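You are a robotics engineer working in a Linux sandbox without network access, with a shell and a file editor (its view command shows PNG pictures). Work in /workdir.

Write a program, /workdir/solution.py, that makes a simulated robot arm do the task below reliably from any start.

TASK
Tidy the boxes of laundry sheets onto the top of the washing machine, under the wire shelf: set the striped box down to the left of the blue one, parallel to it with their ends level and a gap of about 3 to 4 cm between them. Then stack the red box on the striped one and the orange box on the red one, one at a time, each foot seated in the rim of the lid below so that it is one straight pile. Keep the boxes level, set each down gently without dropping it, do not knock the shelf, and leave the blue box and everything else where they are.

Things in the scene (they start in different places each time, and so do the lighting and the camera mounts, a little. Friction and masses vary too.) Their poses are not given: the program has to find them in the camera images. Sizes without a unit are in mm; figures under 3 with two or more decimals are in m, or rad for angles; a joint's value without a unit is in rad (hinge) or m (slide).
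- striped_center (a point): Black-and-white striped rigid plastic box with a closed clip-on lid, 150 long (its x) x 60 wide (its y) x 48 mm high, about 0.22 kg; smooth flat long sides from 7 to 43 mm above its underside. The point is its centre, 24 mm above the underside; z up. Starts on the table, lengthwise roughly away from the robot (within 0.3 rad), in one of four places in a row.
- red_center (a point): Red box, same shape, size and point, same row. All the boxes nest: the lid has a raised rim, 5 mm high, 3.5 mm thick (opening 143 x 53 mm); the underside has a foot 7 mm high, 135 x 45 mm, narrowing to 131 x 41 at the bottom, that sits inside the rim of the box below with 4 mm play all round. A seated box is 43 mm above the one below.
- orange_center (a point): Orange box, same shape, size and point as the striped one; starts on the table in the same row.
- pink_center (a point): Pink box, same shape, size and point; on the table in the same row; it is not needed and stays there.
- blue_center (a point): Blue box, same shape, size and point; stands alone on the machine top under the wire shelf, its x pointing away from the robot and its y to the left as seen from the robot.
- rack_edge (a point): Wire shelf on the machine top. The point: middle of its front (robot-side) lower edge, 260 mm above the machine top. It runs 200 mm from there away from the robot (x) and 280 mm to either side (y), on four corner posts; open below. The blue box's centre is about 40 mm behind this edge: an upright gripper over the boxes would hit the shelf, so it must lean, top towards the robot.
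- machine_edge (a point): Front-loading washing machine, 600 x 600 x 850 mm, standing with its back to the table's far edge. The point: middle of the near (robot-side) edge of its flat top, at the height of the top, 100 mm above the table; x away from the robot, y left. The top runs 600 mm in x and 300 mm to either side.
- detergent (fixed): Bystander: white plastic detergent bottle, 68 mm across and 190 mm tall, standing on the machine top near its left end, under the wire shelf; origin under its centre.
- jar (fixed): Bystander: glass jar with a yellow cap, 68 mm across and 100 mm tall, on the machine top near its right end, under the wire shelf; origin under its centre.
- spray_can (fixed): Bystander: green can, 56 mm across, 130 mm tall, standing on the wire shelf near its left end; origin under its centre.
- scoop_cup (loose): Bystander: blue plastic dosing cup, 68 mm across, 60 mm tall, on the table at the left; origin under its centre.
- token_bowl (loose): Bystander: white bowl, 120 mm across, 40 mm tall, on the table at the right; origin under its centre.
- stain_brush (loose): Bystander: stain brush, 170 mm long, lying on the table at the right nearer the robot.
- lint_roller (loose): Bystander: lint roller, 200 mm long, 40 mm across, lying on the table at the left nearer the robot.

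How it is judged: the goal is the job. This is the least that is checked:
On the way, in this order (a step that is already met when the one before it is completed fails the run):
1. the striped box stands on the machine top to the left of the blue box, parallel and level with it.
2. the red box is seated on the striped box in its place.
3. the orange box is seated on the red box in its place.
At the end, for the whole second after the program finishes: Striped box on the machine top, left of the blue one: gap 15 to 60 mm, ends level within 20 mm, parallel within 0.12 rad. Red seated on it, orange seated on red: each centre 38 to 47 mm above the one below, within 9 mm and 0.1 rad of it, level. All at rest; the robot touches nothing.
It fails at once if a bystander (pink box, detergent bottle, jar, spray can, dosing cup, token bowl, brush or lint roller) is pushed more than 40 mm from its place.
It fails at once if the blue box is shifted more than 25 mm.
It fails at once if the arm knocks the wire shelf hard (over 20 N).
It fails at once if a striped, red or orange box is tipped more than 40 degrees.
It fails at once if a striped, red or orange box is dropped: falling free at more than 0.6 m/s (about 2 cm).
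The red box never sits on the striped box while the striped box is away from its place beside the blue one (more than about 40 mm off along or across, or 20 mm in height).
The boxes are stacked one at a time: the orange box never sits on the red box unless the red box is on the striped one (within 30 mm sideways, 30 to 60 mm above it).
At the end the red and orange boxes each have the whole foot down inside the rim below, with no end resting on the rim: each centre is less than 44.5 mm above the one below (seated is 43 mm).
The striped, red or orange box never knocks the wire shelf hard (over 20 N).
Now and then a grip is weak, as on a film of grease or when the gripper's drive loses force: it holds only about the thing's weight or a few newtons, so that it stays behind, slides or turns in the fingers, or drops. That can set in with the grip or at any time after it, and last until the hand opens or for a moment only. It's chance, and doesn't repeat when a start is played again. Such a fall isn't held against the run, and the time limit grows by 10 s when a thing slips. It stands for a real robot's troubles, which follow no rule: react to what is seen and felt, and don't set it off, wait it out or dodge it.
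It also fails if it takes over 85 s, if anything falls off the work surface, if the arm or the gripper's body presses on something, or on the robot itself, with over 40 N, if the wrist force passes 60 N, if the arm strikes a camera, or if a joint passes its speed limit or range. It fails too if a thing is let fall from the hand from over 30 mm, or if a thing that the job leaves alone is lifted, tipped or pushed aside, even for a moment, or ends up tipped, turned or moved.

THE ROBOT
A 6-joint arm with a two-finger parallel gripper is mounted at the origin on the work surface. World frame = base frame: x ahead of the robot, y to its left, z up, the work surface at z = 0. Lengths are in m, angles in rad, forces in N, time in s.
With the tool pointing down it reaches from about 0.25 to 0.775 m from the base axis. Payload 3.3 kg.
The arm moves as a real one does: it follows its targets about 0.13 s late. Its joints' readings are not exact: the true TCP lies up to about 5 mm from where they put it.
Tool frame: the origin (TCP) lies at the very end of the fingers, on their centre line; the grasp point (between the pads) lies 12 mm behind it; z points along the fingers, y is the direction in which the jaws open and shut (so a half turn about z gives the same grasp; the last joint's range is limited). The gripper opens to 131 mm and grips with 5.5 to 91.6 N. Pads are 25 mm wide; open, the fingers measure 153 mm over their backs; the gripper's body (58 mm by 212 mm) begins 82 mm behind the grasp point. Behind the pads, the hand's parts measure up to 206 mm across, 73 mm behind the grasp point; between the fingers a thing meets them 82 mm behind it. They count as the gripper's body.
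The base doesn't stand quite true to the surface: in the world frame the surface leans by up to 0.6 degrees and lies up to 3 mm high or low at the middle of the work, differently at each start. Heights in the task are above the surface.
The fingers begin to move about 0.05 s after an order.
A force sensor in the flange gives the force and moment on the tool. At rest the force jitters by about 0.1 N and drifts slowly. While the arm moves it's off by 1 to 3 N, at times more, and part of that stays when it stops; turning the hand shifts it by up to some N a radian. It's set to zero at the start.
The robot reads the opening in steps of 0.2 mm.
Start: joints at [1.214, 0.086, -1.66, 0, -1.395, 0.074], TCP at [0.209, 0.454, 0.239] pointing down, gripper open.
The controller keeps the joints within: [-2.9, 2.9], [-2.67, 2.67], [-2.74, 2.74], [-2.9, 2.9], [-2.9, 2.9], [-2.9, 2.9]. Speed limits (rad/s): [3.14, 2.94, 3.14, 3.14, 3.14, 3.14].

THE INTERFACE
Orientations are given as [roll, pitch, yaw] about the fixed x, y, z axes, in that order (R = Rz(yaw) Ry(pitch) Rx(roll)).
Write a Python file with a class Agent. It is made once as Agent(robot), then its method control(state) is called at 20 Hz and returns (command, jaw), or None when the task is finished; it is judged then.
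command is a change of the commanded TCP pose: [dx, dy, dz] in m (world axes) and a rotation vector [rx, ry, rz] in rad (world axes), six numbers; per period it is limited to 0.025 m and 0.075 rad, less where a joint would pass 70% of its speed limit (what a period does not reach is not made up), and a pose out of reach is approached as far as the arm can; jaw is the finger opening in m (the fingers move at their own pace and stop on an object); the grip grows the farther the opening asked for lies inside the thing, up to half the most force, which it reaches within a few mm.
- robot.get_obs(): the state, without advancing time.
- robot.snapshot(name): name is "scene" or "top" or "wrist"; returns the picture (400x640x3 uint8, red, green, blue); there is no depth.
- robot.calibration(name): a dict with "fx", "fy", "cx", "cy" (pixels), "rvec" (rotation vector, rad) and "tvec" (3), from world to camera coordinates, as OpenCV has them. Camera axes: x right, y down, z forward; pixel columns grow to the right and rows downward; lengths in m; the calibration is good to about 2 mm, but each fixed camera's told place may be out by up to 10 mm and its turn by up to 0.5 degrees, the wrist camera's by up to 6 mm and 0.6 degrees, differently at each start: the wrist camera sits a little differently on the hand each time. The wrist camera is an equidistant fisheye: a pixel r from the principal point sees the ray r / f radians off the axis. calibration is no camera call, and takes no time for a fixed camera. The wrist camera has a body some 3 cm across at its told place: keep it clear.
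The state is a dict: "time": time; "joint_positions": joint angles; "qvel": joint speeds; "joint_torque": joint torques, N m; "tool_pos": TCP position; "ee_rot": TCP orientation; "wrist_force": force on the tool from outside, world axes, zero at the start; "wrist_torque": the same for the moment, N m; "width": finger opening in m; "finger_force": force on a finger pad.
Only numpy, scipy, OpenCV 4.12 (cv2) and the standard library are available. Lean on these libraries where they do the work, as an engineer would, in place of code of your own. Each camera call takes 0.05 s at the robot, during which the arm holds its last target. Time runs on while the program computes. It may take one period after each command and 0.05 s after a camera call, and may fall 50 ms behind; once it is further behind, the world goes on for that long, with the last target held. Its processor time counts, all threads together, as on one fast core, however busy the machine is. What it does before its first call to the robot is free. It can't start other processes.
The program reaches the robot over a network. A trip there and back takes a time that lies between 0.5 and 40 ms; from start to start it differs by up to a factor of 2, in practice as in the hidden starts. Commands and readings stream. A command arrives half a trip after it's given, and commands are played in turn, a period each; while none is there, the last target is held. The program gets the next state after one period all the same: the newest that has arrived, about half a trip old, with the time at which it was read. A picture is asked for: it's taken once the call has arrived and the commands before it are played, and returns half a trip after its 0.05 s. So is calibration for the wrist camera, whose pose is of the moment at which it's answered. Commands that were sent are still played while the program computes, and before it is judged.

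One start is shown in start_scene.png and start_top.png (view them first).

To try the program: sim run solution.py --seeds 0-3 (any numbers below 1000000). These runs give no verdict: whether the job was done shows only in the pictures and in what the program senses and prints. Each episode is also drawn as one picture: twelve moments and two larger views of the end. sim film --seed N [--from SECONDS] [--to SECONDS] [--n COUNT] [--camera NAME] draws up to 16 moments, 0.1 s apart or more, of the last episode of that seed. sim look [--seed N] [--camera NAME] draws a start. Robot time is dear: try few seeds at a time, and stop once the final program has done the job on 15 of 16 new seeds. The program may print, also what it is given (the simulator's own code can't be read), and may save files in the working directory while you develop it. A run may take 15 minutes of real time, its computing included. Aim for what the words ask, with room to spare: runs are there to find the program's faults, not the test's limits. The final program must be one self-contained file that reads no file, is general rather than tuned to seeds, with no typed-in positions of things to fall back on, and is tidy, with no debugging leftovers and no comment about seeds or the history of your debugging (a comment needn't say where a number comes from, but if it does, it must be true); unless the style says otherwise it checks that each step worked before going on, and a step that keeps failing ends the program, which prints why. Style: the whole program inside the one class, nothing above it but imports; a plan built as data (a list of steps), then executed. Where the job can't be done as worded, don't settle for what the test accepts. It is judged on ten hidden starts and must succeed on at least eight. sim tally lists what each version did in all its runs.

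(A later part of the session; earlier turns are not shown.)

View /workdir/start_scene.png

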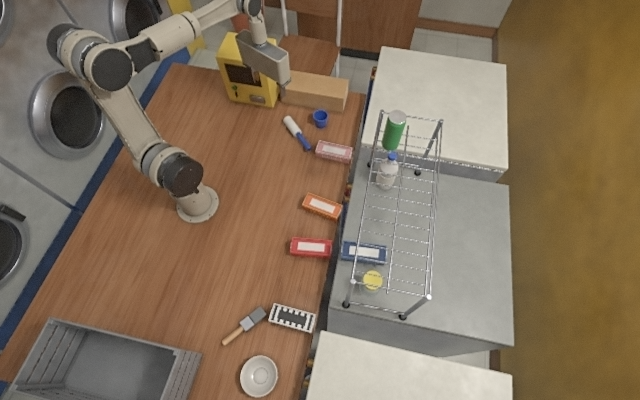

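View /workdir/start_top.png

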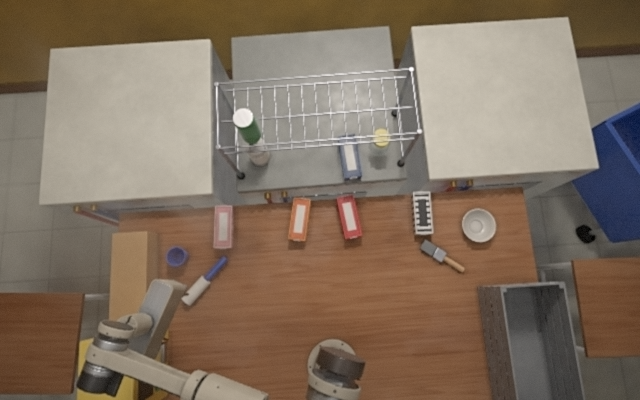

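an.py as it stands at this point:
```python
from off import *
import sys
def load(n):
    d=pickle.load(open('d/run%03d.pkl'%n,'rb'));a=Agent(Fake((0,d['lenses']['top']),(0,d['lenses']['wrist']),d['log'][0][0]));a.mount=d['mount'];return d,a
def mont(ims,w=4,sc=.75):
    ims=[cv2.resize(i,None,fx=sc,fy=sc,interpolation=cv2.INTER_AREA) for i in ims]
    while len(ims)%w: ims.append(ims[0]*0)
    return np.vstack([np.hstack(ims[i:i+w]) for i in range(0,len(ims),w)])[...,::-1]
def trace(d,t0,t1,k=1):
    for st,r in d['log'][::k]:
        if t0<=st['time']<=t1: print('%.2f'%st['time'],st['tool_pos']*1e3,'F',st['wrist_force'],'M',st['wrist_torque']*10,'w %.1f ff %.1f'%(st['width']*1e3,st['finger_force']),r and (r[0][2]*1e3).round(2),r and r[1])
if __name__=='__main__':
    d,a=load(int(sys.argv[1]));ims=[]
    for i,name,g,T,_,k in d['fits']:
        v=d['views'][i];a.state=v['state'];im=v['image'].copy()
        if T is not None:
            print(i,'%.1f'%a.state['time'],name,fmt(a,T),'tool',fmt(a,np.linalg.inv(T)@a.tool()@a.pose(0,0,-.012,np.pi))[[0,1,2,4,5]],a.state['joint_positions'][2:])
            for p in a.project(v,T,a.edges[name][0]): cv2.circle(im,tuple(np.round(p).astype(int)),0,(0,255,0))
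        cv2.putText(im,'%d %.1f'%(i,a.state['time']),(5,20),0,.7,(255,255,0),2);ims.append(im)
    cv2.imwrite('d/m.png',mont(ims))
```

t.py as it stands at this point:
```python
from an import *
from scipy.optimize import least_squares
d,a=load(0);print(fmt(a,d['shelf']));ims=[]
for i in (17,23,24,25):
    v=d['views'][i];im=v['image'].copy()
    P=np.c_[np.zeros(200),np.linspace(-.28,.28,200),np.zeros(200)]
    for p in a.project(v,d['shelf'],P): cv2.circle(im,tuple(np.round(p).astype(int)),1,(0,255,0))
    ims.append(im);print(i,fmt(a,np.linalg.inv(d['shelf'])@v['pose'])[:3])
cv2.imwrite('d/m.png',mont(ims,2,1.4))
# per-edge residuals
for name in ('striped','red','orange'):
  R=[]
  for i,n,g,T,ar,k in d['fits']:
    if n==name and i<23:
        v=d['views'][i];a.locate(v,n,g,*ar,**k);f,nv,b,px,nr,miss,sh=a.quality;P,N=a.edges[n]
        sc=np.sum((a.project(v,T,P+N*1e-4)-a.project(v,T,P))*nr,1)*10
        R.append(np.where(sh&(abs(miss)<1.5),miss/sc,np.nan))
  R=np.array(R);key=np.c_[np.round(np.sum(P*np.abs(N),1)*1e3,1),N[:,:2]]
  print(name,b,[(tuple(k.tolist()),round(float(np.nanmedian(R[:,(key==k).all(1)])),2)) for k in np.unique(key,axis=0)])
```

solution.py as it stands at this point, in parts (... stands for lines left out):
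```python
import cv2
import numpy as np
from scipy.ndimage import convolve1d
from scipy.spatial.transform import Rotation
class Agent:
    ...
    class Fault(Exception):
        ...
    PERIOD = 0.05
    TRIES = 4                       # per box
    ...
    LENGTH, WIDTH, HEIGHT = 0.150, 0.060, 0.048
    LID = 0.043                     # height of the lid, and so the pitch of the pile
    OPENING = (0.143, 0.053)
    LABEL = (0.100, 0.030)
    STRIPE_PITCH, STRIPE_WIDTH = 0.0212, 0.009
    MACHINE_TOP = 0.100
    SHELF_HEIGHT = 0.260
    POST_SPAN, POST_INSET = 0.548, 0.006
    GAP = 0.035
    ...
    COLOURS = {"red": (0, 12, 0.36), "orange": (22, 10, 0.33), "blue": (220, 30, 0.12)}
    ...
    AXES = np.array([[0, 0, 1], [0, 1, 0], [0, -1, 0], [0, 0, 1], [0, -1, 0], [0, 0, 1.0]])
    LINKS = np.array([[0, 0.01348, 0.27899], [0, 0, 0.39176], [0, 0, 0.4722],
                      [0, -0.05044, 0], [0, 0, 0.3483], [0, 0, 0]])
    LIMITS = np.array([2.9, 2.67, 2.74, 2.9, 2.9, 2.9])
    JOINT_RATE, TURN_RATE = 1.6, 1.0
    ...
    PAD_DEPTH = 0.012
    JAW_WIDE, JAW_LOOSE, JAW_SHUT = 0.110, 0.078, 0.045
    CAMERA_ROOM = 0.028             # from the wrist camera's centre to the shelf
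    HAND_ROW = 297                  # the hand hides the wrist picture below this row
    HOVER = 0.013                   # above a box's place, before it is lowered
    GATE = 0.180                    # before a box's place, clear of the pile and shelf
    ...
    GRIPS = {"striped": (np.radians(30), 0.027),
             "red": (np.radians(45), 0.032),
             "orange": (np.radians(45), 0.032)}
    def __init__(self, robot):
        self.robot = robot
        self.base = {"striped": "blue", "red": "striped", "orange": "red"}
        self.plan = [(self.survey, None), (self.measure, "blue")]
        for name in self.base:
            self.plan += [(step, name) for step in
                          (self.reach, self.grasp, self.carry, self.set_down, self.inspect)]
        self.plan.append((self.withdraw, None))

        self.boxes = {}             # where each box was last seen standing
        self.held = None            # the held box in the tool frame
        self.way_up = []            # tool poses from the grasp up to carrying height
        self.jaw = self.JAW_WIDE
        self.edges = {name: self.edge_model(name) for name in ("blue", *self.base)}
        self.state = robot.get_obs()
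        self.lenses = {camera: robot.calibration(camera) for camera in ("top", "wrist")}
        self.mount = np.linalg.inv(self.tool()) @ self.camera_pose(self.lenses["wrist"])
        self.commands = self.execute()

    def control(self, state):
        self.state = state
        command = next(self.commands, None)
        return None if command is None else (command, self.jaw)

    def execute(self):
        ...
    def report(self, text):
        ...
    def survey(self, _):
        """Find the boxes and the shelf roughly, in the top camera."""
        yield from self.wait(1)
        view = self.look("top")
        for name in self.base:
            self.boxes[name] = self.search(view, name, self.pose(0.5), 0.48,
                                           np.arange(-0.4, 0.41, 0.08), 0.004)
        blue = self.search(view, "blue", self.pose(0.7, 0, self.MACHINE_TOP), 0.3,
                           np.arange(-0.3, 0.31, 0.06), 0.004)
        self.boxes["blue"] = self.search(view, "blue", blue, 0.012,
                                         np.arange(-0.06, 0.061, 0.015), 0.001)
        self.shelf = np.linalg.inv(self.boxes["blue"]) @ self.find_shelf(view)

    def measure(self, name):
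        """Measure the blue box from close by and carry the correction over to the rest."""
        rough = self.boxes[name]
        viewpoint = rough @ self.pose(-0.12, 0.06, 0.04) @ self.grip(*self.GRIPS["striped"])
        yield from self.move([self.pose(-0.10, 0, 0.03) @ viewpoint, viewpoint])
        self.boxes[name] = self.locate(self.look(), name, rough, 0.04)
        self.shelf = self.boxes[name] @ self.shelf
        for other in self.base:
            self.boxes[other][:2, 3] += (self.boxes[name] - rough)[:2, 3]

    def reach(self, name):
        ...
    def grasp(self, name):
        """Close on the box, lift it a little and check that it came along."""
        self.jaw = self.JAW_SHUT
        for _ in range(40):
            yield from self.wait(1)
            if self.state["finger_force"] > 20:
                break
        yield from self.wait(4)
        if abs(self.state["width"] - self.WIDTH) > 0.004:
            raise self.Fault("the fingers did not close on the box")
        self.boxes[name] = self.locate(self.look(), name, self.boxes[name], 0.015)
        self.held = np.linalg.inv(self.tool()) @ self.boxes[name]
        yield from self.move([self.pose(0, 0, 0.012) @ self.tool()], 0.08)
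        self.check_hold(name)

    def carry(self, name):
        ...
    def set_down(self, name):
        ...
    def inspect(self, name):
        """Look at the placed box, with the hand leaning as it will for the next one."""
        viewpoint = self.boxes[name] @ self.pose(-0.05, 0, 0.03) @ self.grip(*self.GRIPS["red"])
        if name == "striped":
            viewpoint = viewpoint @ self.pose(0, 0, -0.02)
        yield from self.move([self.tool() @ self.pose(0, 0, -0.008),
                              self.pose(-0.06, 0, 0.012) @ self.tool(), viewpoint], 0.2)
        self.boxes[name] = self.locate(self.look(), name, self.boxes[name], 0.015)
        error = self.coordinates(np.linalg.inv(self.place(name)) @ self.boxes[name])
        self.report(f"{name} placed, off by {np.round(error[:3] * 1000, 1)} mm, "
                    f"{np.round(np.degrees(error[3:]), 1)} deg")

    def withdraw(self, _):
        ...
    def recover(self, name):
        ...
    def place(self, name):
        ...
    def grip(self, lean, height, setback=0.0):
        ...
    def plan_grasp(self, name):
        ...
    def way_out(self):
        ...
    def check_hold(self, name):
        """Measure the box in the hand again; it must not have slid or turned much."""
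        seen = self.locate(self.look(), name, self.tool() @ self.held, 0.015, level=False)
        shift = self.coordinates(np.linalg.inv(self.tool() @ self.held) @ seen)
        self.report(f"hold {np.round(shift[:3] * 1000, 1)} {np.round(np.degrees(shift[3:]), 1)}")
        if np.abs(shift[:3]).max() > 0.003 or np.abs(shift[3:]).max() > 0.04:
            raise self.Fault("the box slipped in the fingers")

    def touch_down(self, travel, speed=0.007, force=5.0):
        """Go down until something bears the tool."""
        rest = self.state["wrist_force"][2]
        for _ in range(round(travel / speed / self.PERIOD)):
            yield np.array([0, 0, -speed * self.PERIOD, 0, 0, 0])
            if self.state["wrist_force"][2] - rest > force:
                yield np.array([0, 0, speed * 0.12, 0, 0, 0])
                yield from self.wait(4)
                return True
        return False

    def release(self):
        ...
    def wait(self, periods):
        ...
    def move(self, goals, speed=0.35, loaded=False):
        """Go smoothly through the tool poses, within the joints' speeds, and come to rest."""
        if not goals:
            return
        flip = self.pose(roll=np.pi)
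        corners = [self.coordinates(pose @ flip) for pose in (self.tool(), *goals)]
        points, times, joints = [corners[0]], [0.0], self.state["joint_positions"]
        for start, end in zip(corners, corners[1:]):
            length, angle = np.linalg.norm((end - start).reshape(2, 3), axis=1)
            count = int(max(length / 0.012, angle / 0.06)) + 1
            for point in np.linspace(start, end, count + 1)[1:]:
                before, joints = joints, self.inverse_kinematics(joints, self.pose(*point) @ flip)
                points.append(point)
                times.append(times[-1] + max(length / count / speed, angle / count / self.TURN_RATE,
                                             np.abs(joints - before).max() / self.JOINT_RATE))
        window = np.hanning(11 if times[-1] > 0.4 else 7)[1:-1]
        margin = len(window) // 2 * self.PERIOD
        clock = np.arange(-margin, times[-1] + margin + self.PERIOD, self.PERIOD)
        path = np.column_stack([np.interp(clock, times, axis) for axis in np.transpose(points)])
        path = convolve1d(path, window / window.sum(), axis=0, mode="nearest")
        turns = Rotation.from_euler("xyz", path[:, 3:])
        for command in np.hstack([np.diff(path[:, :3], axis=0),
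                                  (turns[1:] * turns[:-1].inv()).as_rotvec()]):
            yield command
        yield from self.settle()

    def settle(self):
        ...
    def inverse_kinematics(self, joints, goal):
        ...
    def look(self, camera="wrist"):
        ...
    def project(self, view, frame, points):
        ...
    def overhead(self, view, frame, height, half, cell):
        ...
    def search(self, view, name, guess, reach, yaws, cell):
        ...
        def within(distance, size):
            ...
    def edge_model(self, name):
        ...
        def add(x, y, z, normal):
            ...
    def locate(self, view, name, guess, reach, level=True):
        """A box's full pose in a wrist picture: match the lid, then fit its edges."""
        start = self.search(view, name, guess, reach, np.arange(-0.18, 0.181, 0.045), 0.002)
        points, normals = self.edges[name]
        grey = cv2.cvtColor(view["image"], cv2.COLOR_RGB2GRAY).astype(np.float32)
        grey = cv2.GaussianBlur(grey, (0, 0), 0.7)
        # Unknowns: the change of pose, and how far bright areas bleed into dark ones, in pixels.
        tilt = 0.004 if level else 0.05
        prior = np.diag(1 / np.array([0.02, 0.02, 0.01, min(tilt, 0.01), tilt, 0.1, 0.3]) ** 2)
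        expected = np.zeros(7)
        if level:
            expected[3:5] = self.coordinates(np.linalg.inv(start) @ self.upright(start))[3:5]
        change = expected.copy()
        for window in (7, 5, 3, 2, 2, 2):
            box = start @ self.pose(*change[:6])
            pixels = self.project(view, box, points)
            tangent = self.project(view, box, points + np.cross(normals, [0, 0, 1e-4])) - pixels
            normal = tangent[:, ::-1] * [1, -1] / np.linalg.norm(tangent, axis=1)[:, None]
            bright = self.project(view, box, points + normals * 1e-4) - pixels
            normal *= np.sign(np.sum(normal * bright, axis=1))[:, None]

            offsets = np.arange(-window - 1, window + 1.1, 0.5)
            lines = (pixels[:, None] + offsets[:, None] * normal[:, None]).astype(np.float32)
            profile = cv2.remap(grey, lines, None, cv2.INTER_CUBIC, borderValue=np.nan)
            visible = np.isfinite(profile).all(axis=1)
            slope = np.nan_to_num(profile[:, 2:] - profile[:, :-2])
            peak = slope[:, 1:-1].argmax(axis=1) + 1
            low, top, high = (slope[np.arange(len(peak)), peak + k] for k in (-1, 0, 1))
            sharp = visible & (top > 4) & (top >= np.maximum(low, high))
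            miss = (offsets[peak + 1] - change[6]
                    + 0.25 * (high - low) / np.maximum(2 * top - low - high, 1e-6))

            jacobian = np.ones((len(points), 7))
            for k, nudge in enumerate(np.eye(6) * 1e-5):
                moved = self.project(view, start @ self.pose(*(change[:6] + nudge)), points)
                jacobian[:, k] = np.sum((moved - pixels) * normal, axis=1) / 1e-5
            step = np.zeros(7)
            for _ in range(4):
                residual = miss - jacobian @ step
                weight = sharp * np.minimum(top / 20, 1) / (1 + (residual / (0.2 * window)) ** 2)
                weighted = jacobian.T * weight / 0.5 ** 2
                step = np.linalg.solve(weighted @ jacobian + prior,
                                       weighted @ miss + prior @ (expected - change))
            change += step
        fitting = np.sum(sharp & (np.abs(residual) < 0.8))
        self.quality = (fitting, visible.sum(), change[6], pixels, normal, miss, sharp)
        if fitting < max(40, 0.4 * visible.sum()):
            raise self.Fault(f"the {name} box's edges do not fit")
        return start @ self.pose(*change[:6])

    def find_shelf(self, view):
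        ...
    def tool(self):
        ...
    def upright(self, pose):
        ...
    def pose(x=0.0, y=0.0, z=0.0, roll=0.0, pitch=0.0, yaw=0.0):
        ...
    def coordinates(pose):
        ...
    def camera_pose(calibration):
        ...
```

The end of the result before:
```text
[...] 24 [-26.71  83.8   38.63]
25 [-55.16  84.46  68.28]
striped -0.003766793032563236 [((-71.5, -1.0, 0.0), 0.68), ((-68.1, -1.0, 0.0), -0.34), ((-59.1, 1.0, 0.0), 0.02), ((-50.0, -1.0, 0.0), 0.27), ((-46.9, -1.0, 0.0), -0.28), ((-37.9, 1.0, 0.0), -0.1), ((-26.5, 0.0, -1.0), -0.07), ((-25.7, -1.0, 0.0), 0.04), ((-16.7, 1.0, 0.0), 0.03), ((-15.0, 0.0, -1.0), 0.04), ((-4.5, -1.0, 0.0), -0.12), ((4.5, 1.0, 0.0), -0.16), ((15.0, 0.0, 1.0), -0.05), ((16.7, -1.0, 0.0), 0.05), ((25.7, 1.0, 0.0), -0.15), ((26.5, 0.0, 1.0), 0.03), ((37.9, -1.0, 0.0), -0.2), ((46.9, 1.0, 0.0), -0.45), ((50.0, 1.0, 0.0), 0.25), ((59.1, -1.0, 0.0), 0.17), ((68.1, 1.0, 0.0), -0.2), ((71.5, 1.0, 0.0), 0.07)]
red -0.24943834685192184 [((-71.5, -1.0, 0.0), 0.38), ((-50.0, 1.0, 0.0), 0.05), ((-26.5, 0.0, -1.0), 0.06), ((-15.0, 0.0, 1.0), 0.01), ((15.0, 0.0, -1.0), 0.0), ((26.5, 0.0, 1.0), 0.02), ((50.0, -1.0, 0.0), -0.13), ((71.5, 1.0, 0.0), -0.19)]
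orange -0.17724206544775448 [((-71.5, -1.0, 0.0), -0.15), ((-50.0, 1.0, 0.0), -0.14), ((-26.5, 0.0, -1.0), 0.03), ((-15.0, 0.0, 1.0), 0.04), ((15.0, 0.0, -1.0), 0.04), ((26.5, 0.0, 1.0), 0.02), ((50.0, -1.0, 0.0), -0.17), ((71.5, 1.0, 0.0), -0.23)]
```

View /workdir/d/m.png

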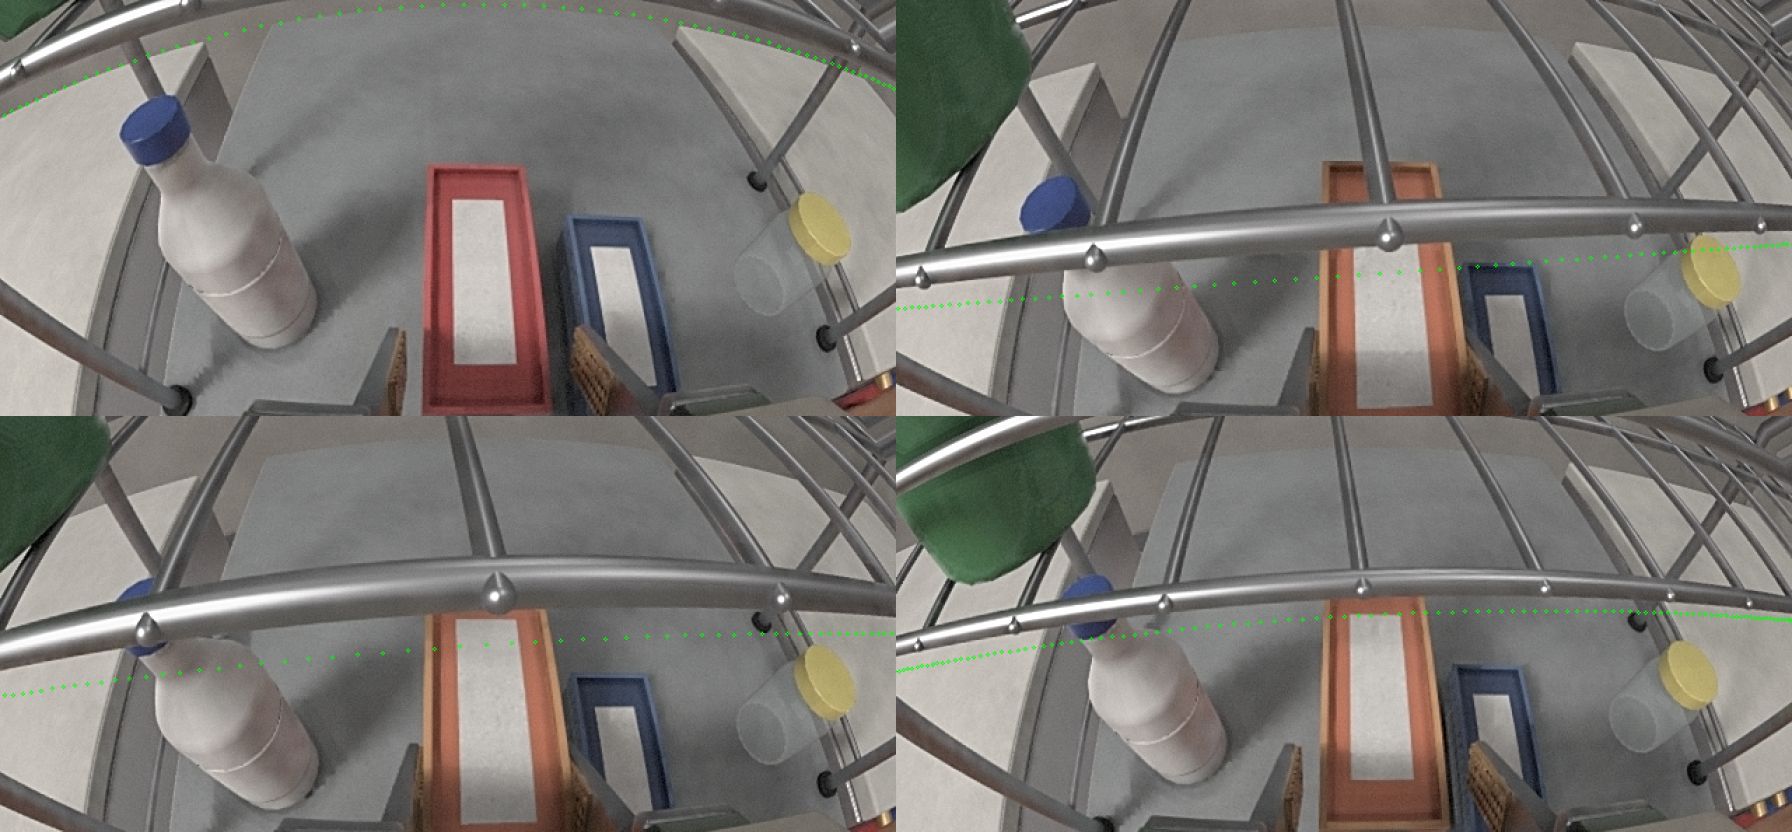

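```bash
cd /workdir; python3 - <<'E'
s=open('solution.py').read()
def rep(a,b):
    global s
    assert s.count(a)==1,a
    s=s.replace(a,b)
rep('''        self.commands = self.execute()
''','''        self.target = self.tool()   # the commanded tool pose
        self.commands = self.execute()
''')
rep('''        return None if command is None else (command, self.jaw)
''','''        if command is None:
            return None
        self.target[:3, 3] += command[:3]
        self.target[:3, :3] = cv2.Rodrigues(command[3:])[0] @ self.target[:3, :3]
        return command, self.jaw
''')
rep("for pose in (self.tool(), *goals)]","for pose in (self.target, *goals)]")
rep('''                break
            yield from self.wait(1)

    def inverse''','''                break
            yield from self.wait(1)
        lag = np.abs(self.coordinates(np.linalg.inv(self.target) @ self.tool()))
        if lag[:3].max() > 0.004 or lag[3:].max() > 0.015:
            self.report(f"resync {lag.round(4)}")
            self.target = self.tool()

    def inverse''')
rep('''        """A box's full pose in a wrist picture: match the lid, then fit its edges."""
        start = self.search(view, name, guess, reach, np.arange(-0.18, 0.181, 0.045), 0.002)
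        points, normals = self.edges[name]
''','''        """A box's full pose in a wrist picture: match the lid, then fit its edges."""
        match = self.search(view, name, guess, reach, np.arange(-0.18, 0.181, 0.045), 0.002)
        fits = [self.fit_edges(view, name, start, level) for start in (match, guess)]
        fitting, visible, box = max(fits, key=lambda fit: fit[0])
        self.quality = fitting, visible
        if fitting < max(40, 0.5 * visible):
            raise self.Fault(f"the {name} box's edges do not fit")
        return box

    def behind_rail(self, view, box, points):
        """Which of a box's points the shelf's front rail may hide from the camera."""
        to_shelf = np.linalg.inv(self.shelf)
        eye, box = (to_shelf @ view["pose"])[:3, 3], to_shelf @ box
        rays = points @ box[:3, :3].T + box[:3, 3] - eye
        crossing = eye[0] - eye[2] * rays[:, 0] / rays[:, 2]
        return (eye[2] > 0) & (np.abs(crossing - 0.009) < 0.010)

    def fit_edges(self, view, name, start, level):
        """Refine a box's pose; returns the points that fit, those in view, and the pose."""
        points, normals = self.edges[name]
''')
rep("visible = np.isfinite(profile).all(axis=1)","visible = np.isfinite(profile).all(axis=1) & ~self.behind_rail(view, box, points)")
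rep('''        fitting = np.sum(sharp & (np.abs(residual) < 0.8))
        self.quality = (fitting, visible.sum(), change[6], pixels, normal, miss, sharp)
        if fitting < max(40, 0.4 * visible.sum()):
            raise self.Fault(f"the {name} box's edges do not fit")
        return start @ self.pose(*change[:6])
''','''        return np.sum(sharp & (np.abs(residual) < 0.8)), visible.sum(), start @ self.pose(*change[:6])
''')
rep('''        self.shelf = np.linalg.inv(self.boxes["blue"]) @ self.find_shelf(view)''','''        self.shelf = self.find_shelf(view)''')
rep('''        self.shelf = self.boxes[name] @ self.shelf
''','''        self.shelf[:3, 3] += (self.boxes[name] - rough)[:3, 3]
''')
rep('''        viewpoint = self.boxes[name] @ self.pose(-0.05, 0, 0.03) @ self.grip(*self.GRIPS["red"])
        if name == "striped":
            viewpoint = viewpoint @ self.pose(0, 0, -0.02)
        yield from self.move([self.tool() @ self.pose(0, 0, -0.008),
                              self.pose(-0.06, 0, 0.012) @ self.tool(), viewpoint], 0.2)
''','''        back = self.boxes[name] @ self.pose(-0.07, 0, 0.012) @ np.linalg.inv(self.boxes[name])
        rise = 0.045 if name == "striped" else 0.015
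        viewpoint = self.boxes[name] @ self.pose(-0.075, 0, rise) @ self.grip(*self.GRIPS["red"])
        yield from self.move([back @ self.target, viewpoint], 0.2)
''')
rep('''        yield from self.wait(1)
        raise self.Fault("not yet")''','''        for _ in range(4):
            self.look()
            yield from self.wait(4)
        raise self.Fault("not yet")''')
rep('''        self.report(f"hold {np.round(shift[:3] * 1000, 1)} {np.round(np.degrees(shift[3:]), 1)}")
''','')
rep("self.pose(0, 0, 0.012) @ self.tool()], 0.08)","self.pose(0, 0, 0.012) @ self.target], 0.08)")
rep("speed * 0.12","speed * 0.2")
open('solution.py','w').write(s)
E
cat solution.py wrap.txt > dev.py; sim run dev.py --seeds 1-6
```

```text
seed 1: ran (40.43 s, 0.43 s of it while the program computed)
  peaks (forces smoothed over 0.04 s; joint_speed as a share of its limit): {'wrist_N': 5.04, 'joint_speed': 0.52}
  printed:
     17.4 s  striped placed, off by [ 2.3  0.6 -1.8] mm, [0.1 0.1 0.1] deg
     31.7 s  red placed, off by [1.6 0.6 2.1] mm, [ 0.  -0.  -0.1] deg
     38.1 s  grasp orange: the box slipped in the fingers
     39.1 s  stopped: cannot recover, not yet
    d/run002.pkl
seed 2: ran (45.53 s, 0.68 s of it while the program computed)
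  peaks (forces smoothed over 0.04 s; joint_speed as a share of its limit): {'wrist_N': 11.23, 'joint_speed': 0.52}
  printed:
     16.8 s  striped placed, off by [ 3.2 -0.7 -1.1] mm, [ 0.1  0.  -0.1] deg
     32.2 s  red placed, off by [0.4 0.2 0.6] mm, [-0.  -0.   0.2] deg
     43.2 s  carry orange: the orange box is not to be seen
     44.2 s  stopped: cannot recover, not yet
    d/run004.pkl
seed 3: ran (42.83 s, 0.52 s of it while the program computed)
  peaks (forces smoothed over 0.04 s; joint_speed as a share of its limit): {'wrist_N': 9.2, 'joint_speed': 0.52}
  printed:
     16.2 s  striped placed, off by [ 1.2  0.2 -0.9] mm, [0.  0.1 0.1] deg
     29.5 s  red placed, off by [0.9 0.9 0.8] mm, [-0.  -0.   0.1] deg
     40.5 s  carry orange: the box slipped in the fingers
     41.5 s  stopped: cannot recover, not yet
    d/run001.pkl
seed 4: ran (44.22 s, 0.37 s of it while the program computed)
  peaks (forces smoothed over 0.04 s; joint_speed as a share of its limit): {'wrist_N': 6.42, 'joint_speed': 0.52}
  printed:
     16.7 s  striped placed, off by [2.7 0.4 0.1] mm, [ 0.1  0.1 -0. ] deg
     30.7 s  red placed, off by [0.6 0.8 1.8] mm, [ 0.  -0.1  0. ] deg
     41.8 s  carry orange: the orange box is not to be seen
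     42.9 s  stopped: cannot recover, not yet
    d/run003.pkl
seed 5: ran (45.11 s, 0.48 s of it while the program computed)
  peaks (forces smoothed over 0.04 s; joint_speed as a share of its limit): {'wrist_N': 8.32, 'joint_speed': 0.52}
  printed:
     17.5 s  striped placed, off by [ 1.3 -0.4  0.8] mm, [ 0.2  0.1 -0.1] deg
     33.2 s  red placed, off by [1.  0.  1.8] mm, [-0.1 -0.2  0.3] deg
     42.7 s  carry orange: the orange box is not to be seen
     43.8 s  stopped: cannot recover, not yet
    d/run006.pkl
seed 6: ran (11.02 s, 0.33 s of it while the program computed)
  peaks (forces smoothed over 0.04 s; joint_speed as a share of its limit): {'wrist_N': 2.2, 'joint_speed': 0.33}
  printed:
      8.6 s  grasp striped: the box slipped in the fingers
      9.7 s  stopped: cannot recover, not yet
    d/run005.pkl
seed 1 drawn, picture: /workdir/pics/film_17_1.png
seed 2 drawn, picture: /workdir/pics/film_17_2.png
seed 3 drawn, picture: /workdir/pics/film_17_3.png
seed 4 drawn, picture: /workdir/pics/film_17_4.png
seed 5 drawn, picture: /workdir/pics/film_17_5.png
seed 6 drawn, picture: /workdir/pics/film_17_6.png
6 run
```

```bash
cd /workdir; cat > t.py <<'E'
from an import *
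ims=[]
for n in (2,4,1,3,6,5):
    d,a=load(n);print('run',n)
    for v in d['views'][-7:-3]+d['views'][-1:]:
        im=v['image'][:,130:560].copy();cv2.putText(im,'%d %.1f'%(n,v['state']['time']),(5,20),0,.7,(255,255,0),2);ims.append(im)
    for i,name,g,T,_,k in d['fits'][-3:]:
        a.state=d['views'][i]['state']
        print('  ',a.state['time'],name,T is not None and fmt(a,np.linalg.inv(T)@a.tool()@a.pose(0,0,-.012,np.pi)),a.state['width'],a.state['finger_force'])
    if n in(2,5): trace(d,d['msgs'][-2][0]-1.3,99,2)
cv2.imwrite('d/m.png',mont(ims,5,.85))
E
python3 t.py
```

View /workdir/d/m.png

```text
run 2
   35.925 orange [-13.1    1.51  45.89   0.06 -45.17  -0.19] 0.109926 0.0
   37.2417 orange [-12.26  -4.46  31.69  -0.04 -45.08  -0.24] 0.059888 33.91598846297711
   38.0583 orange [-11.23  -4.5   35.66  -0.11 -54.02  -0.07] 0.059888 33.88164829462767
36.77 [496.95 348.17  20.85] F [-8.73 -1.8  -4.38] M [-1.95  8.78 -0.29] w 97.3 ff 0.0 0.0 0.045
36.88 [497.24 347.98  21.09] F [-9.2  -2.14 -3.68] M [-1.92  8.66 -0.34] w 75.1 ff 0.0 0.0 0.045
36.98 [497.39 347.9   21.22] F [-8.93 -2.7  -3.47] M [-1.94  8.51 -0.95] w 59.9 ff 45.7 0.0 0.045
37.08 [497.39 347.9   21.22] F [-8.97 -2.35 -3.56] M [-1.94  8.91 -0.81] w 59.9 ff 45.7 0.0 0.045
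37.17 [497.41 347.88  21.24] F [-8.85 -1.97 -4.62] M [-1.74 10.16 -0.  ] w 59.9 ff 34.5 0.33 0.045
37.34 [497.44 347.85  21.25] F [-8.89 -1.8  -5.5 ] M [-2.44 11.26 -0.09] w 59.9 ff 33.9 2.67 0.045
37.44 [497.78 347.48  21.96] F [-9.21 -1.34 -6.4 ] M [-2.47 12.65  0.03] w 59.9 ff 33.9 2.67 0.045
37.54 [499.93 345.73  27.33] F [-8.63 -1.71 -7.15] M [-2.93 12.01 -0.55] w 59.9 ff 33.9 0.33 0.045
37.64 [501.28 346.4   34.26] F [-8.11 -1.5  -5.79] M [-2.58 11.27 -0.58] w 59.9 ff 33.9 0.0 0.045
37.74 [500.78 348.05  36.62] F [-8.96 -1.61 -6.01] M [-2.46 11.62 -0.21] w 59.9 ff 33.9 0.0 0.045
37.84 [499.88 348.44  36.12] F [-8.97 -1.5  -5.86] M [-2.56 12.03 -0.29] w 59.9 ff 33.9 0.0 0.045
37.94 [498.99 348.24  35.37] F [-9.13 -1.05 -5.26] M [-2.43 10.39 -0.17] w 59.9 ff 33.9 0.0 0.045
38.17 [498.17 348.21  34.72] F [-8.26 -1.3  -5.38] M [-2.32 10.3  -0.47] w 59.9 ff 33.9 0.0 0.045
38.27 [498.02 348.18  34.59] F [-8.31 -1.61 -5.48] M [-2.31 10.41 -0.27] w 59.9 ff 33.9 0.0 0.045
38.43 [497.9  348.16  34.48] F [-8.09 -2.02 -5.46] M [-2.2  10.49 -0.34] w 59.9 ff 33.9 0.0 0.045
38.53 [497.87 348.15  34.45] F [-8.04 -1.8  -5.48] M [-2.29 10.28 -0.38] w 59.9 ff 33.9 0.0 0.045
38.70 [497.84 348.14  34.42] F [-8.16 -1.76 -5.31] M [-2.29 10.46 -0.23] w 59.9 ff 33.9 0.0 0.045
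38.80 [497.83 348.14  34.41] F [-7.76 -1.91 -5.24] M [-2.13 10.13 -0.23] w 59.9 ff 33.9 0.0 0.045
38.97 [497.82 348.13  34.4 ] F [-8.01 -2.05 -5.27] M [-2.14 10.24 -0.33] w 59.9 ff 33.9 0.0 0.045
39.07 [497.82 348.13  34.41] F [-8.07 -1.92 -5.35] M [-2.16 10.27 -0.4 ] w 59.9 ff 33.9 0.0 0.045
run 4
   38.6667 orange [-16.86   0.62  31.48  -0.33 -45.51   0.31] 0.059888 45.71931532373128
   41.55 orange [-17.19   0.66  31.87  -0.37 -45.49   0.28] 0.059888 45.719147027857616
   43.1583 orange False 0.059888 25.850394247099757
run 1
   35.9917 orange [ -6.53  -0.4   31.55  -0.16 -45.7    0.2 ] 0.059888 45.741152185401006
   38.85 orange [ -6.47  -0.33  31.58   0.01 -45.42   0.07] 0.059888 45.74140524913673
   40.4667 orange [-12.64  -0.26  31.97   0.18 -45.29   0.04] 0.059888 45.740794380290026
run 3
   37.175 orange [ -4.86  -0.21  31.45   0.16 -46.49   0.11] 0.059888 45.75720482971519
   40.2 orange [ -4.74  -0.25  31.11   0.43 -46.88  -0.05] 0.059888 45.75753925193567
   41.8083 orange False 0.059888 45.757619526120834
run 6
   39.1417 orange [ -6.07   1.21  31.13  -0.4  -45.73  -0.59] 0.059888 45.421797725139186
   41.1583 orange [ -6.14   1.18  31.13  -0.34 -45.89  -0.63] 0.059888 45.421282553943456
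   42.725 orange False 0.059888 45.421499024669174
run 5
   6.6583 striped [ -0.41   1.08  39.72  -0.05 -30.1    0.01] 0.109926 0.0
   7.9167 striped [ -0.41   1.68  26.95   0.02 -29.96  -0.26] 0.059888 5.151783844230522
   8.6333 striped [  0.45   1.48  38.73  -0.09 -31.04  -0.16] 0.059888 4.428308542119339
7.41 [489.79 107.55  20.37] F [ 4.02 -4.54  4.58] M [-4.35  4.73  1.05] w 107.4 ff 0.0 0.0 0.045
7.51 [489.8  107.56  20.38] F [ 3.69 -4.38  4.3 ] M [-4.12  4.77  0.97] w 88.5 ff 0.0 0.0 0.045
7.61 [489.81 107.56  20.38] F [ 3.74 -4.58  4.62] M [-4.17  4.67  1.03] w 65.4 ff 0.0 0.0 0.045
7.71 [489.82 107.54  20.39] F [ 4.22 -4.09  3.88] M [-3.99  5.17  1.34] w 59.9 ff 45.8 0.0 0.045
7.81 [489.82 107.54  20.39] F [ 4.27 -4.28  4.04] M [-4.07  5.61  1.15] w 59.9 ff 45.8 0.0 0.045
7.97 [489.83 107.55  20.4 ] F [ 4.4  -3.65  4.52] M [-2.66  4.77  1.88] w 59.9 ff 4.5 1.33 0.045
8.07 [489.91 107.57  20.58] F [ 3.45 -4.34  3.29] M [-3.34  5.8   1.16] w 59.9 ff 4.4 3.33 0.045
8.17 [489.73 107.5   22.72] F [ 4.57 -3.8   3.18] M [-2.62  4.64  1.57] w 59.9 ff 4.4 1.33 0.045
8.27 [487.42 106.22  26.39] F [ 3.48 -3.9   2.05] M [-2.85  5.88  1.56] w 59.9 ff 4.4 0.0 0.045
8.37 [489.05 106.55  31.56] F [ 3.34 -5.12  3.83] M [-4.47  5.01  0.78] w 59.9 ff 4.4 0.0 0.045
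8.47 [490.07 106.78  33.15] F [ 3.2  -4.25  2.73] M [-4.07  5.3   1.04] w 59.9 ff 4.4 0.0 0.045
8.57 [490.09 106.77  33.23] F [ 3.74 -3.76  3.27] M [-3.34  5.42  1.15] w 59.9 ff 4.4 0.0 0.045
8.80 [490.31 106.85  33.46] F [ 3.37 -4.31  3.33] M [-4.53  5.48  0.53] w 59.9 ff 4.4 0.0 0.045
8.90 [490.34 107.16  33.55] F [ 3.52 -4.99  3.37] M [-4.57  5.26  0.71] w 59.9 ff 4.4 0.0 0.045
9.07 [490.34 107.56  33.62] F [ 3.91 -4.08  2.98] M [-4.38  5.24  0.64] w 59.9 ff 4.4 0.0 0.045
9.17 [490.33 107.68  33.63] F [ 3.96 -4.63  3.18] M [-4.52  5.32  0.59] w 59.9 ff 4.4 0.0 0.045
9.33 [490.31 107.78  33.63] F [ 3.95 -4.99  3.01] M [-4.88  5.04  0.7 ] w 59.9 ff 4.4 0.0 0.045
9.43 [490.3  107.79  33.54] F [ 3.83 -5.35  3.96] M [-4.82  4.2   0.55] w 59.9 ff 4.4 0.0 0.045
9.60 [490.2  107.75  33.21] F [ 4.61 -5.22  4.02] M [-4.39  4.01  0.7 ] w 59.9 ff 4.4 0.0 0.045
9.70 [490.16 107.74  33.13] F [ 4.53 -5.15  3.94] M [-4.28  4.21  0.57] w 59.9 ff 4.4 None None
```

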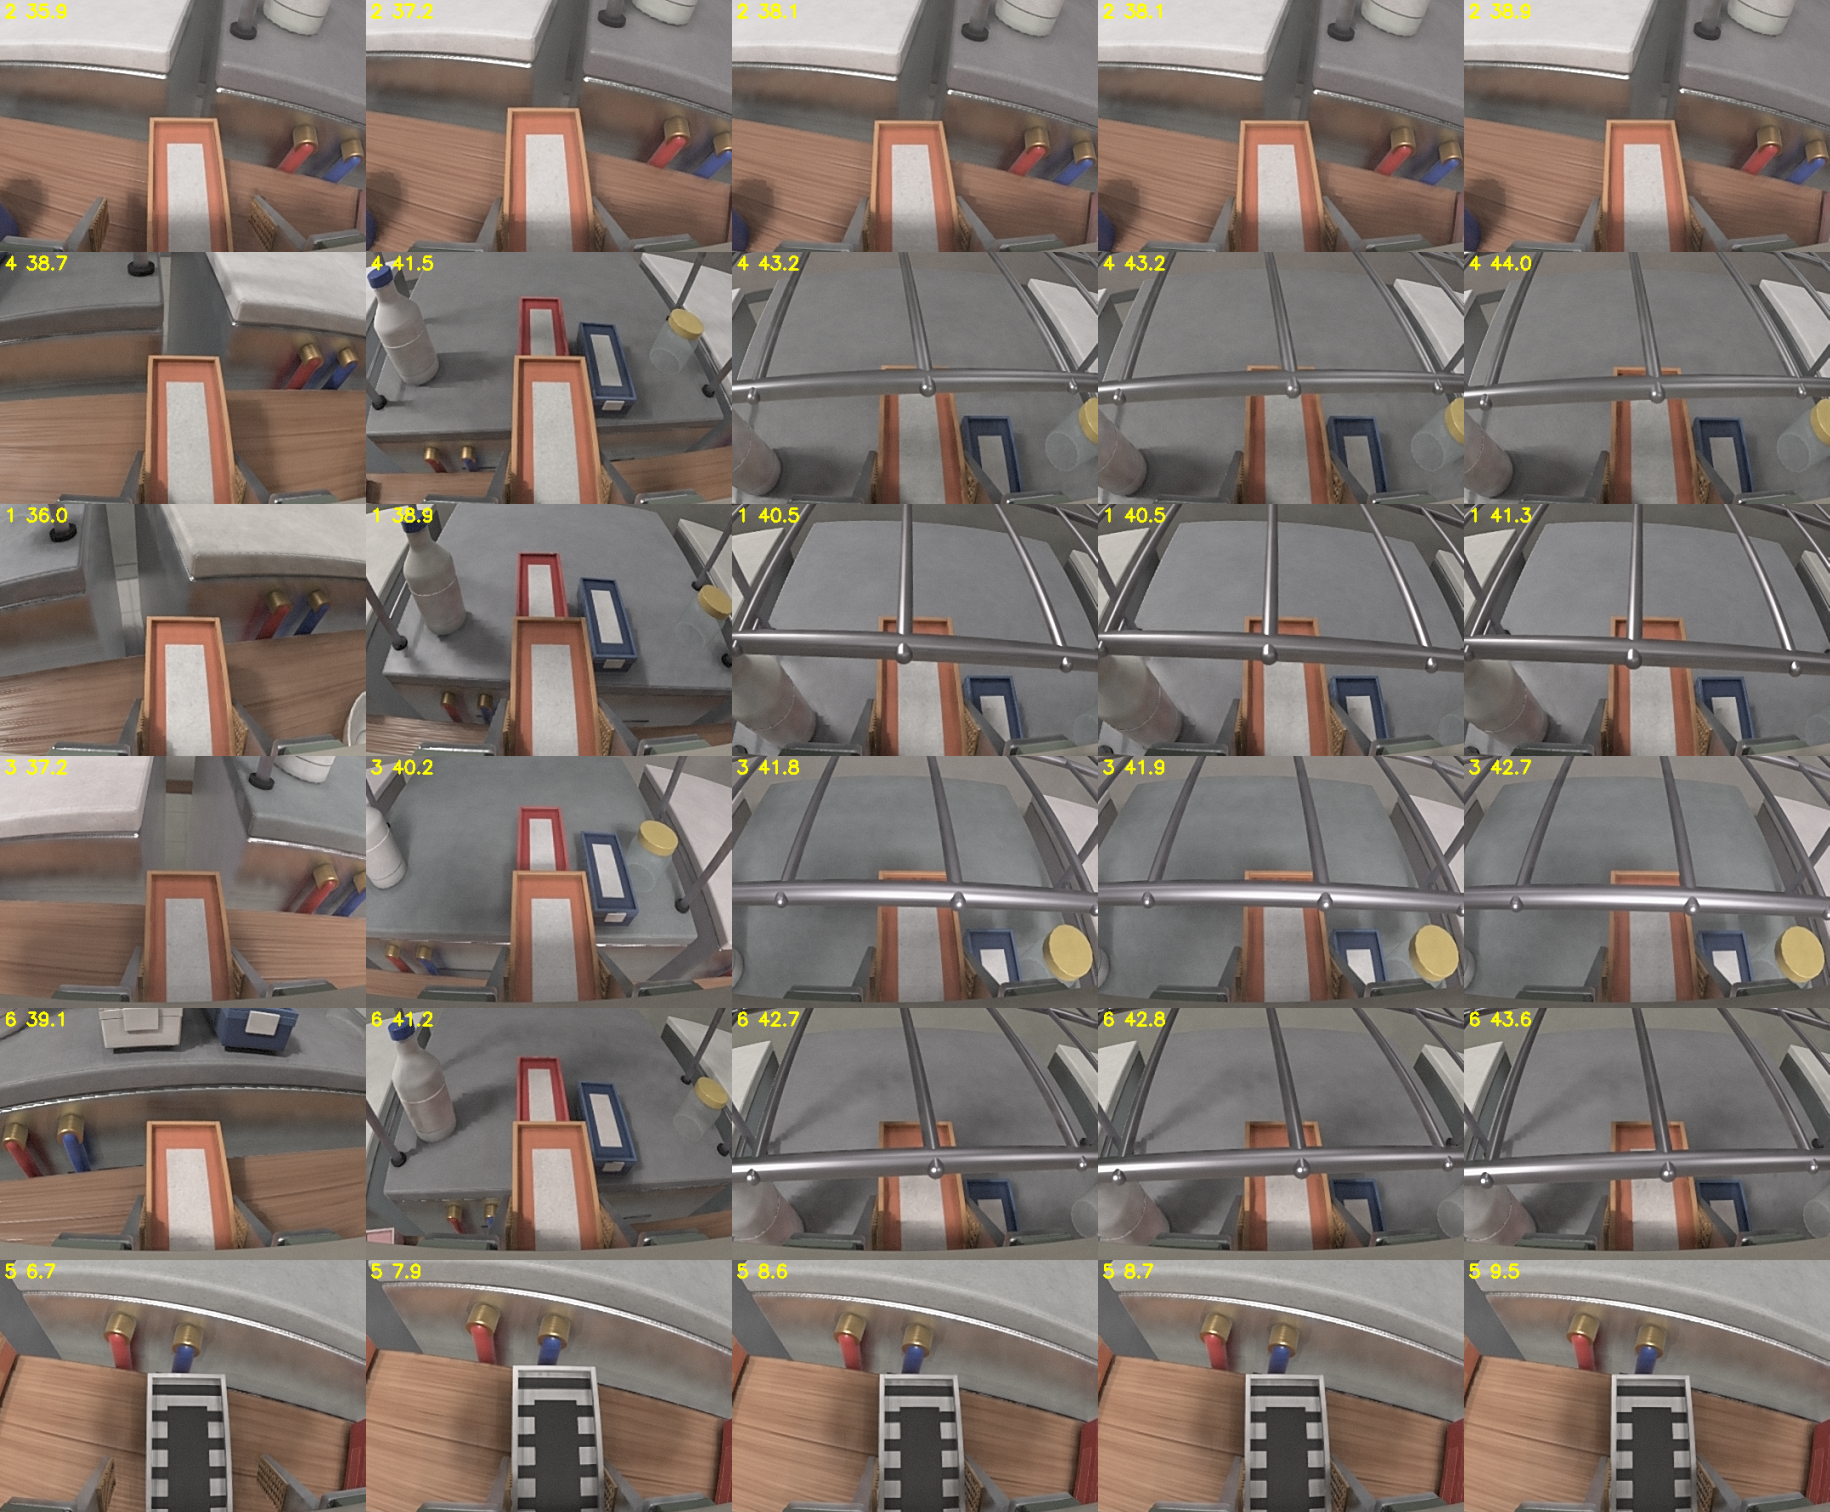

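```bash
cd /workdir; cat > t.py <<'E'
from an import *
import warnings;warnings.simplefilter('ignore')
D=[load(n) for n in range(7)]
for d,a in D:
    L=d['log'];out=[];ref=None
    for st,r in L:
        a.state=st;T=a.tool()
        if st['finger_force']>20:
            if ref is None: ref=T;mx=0;q5=9;q6=0
            mx=max(mx,np.degrees(np.arccos(min(1,(T[:3,:3]@ref[:3,:3].T)[2,2]))));q=st['joint_positions'];q5=min(q5,abs(q[4]));q6=max(q6,abs(q[5]))
        elif ref is not None: out.append((mx,q5,q6));ref=None
    print(np.array(out).ravel())
def ev(**kw):
    rows=[];tl=[];fit=[]
    for d,a in D:
        for k,v in kw.items(): setattr(a,k,v)
        a.edges={n:a.edge_model(n) for n in a.edges};a.shelf=d['shelf']
        if 'lz' in kw:
            for P,N in a.edges.values():
                m=(abs(P[:,0])<.0506)&(abs(P[:,1])<.0155);P[m,2]+=kw['lz'];P[P[:,2]<.046,2]+=kw.get('sz',0)
        F={i:(n,T) for i,n,g,T,_,k in d['fits']}
        if 17 not in F: continue
        z={}
        for i in (1,8,9,16,17):
            f,nv,T=a.fit_edges(d['views'][i],*F[i],True);z[i]=T[:3,3]*1e3
            if i in(9,17): tl.append(fmt(a,a.fit_edges(d['views'][i],*F[i],False)[2])[3:5])
        rows.append([z[8][2]-z[1][2],z[9][2]-z[8][2],z[16][2]-z[8][2]-43,z[17][2]-z[16][2],z[17][2]-z[9][2]-43,z[9][0]-z[8][0],z[17][0]-z[16][0]])
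    print(kw,np.mean(rows,0),np.std(rows,0),'tilt',np.mean(tl[::2],0),np.mean(tl[1::2],0),np.std(tl,0))
ev()
ev(STRIPE_PITCH=.0211,STRIPE_WIDTH=.0088)
ev(STRIPE_PITCH=.021,STRIPE_WIDTH=.009)
ev(STRIPE_PITCH=.021,STRIPE_WIDTH=.009,lz=.0003,sz=.0002)
ev(STRIPE_PITCH=.0211,STRIPE_WIDTH=.0088,lz=.0003,sz=.0002)
E
python3 t.py
```

```text
[0.56 0.47 1.21 0.61 0.26 2.32 0.69 0.35 1.99]
[0.63 0.17 0.57 0.8  0.19 2.37]
[0.78 0.47 1.11 0.7  0.15 2.43]
[0.86 0.44 1.   0.53 0.26 2.5 ]
[0.51 0.32 0.82 0.82 0.18 2.41]
[0.   0.2  0.37]
[0.63 0.54 1.5  0.94 0.15 2.45]
{} [ 0.32 -1.08  0.5  -0.16  1.42  1.25 -0.12] [0.72 0.62 0.68 0.37 0.53 0.52 0.32] tilt [0.24 0.65] [0.16 0.42] [0.19 0.44]
{'STRIPE_PITCH': 0.0211, 'STRIPE_WIDTH': 0.0088} [ 0.48 -0.76  0.35 -0.16  0.94  0.92 -0.12] [0.74 0.67 0.7  0.37 0.51 0.48 0.32] tilt [0.27 0.46] [0.16 0.42] [0.18 0.42]
{'STRIPE_PITCH': 0.021, 'STRIPE_WIDTH': 0.009} [ 1.13 -0.5  -0.3  -0.16  0.03  0.44 -0.12] [0.76 0.72 0.71 0.37 0.5  0.44 0.32] tilt [0.27 0.48] [0.16 0.42] [0.17 0.41]
{'STRIPE_PITCH': 0.021, 'STRIPE_WIDTH': 0.009, 'lz': 0.0003, 'sz': 0.0002} [ 1.22 -0.57 -0.3  -0.26  0.    0.4  -0.14] [0.74 0.71 0.72 0.32 0.45 0.44 0.33] tilt [0.31 0.47] [0.22 0.44] [0.2  0.45]
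{'STRIPE_PITCH': 0.0211, 'STRIPE_WIDTH': 0.0088, 'lz': 0.0003, 'sz': 0.0002} [ 0.57 -0.86  0.35 -0.26  0.95  0.91 -0.14] [0.75 0.66 0.72 0.32 0.45 0.48 0.33] tilt [0.31 0.41] [0.22 0.44] [0.19 0.45]
```

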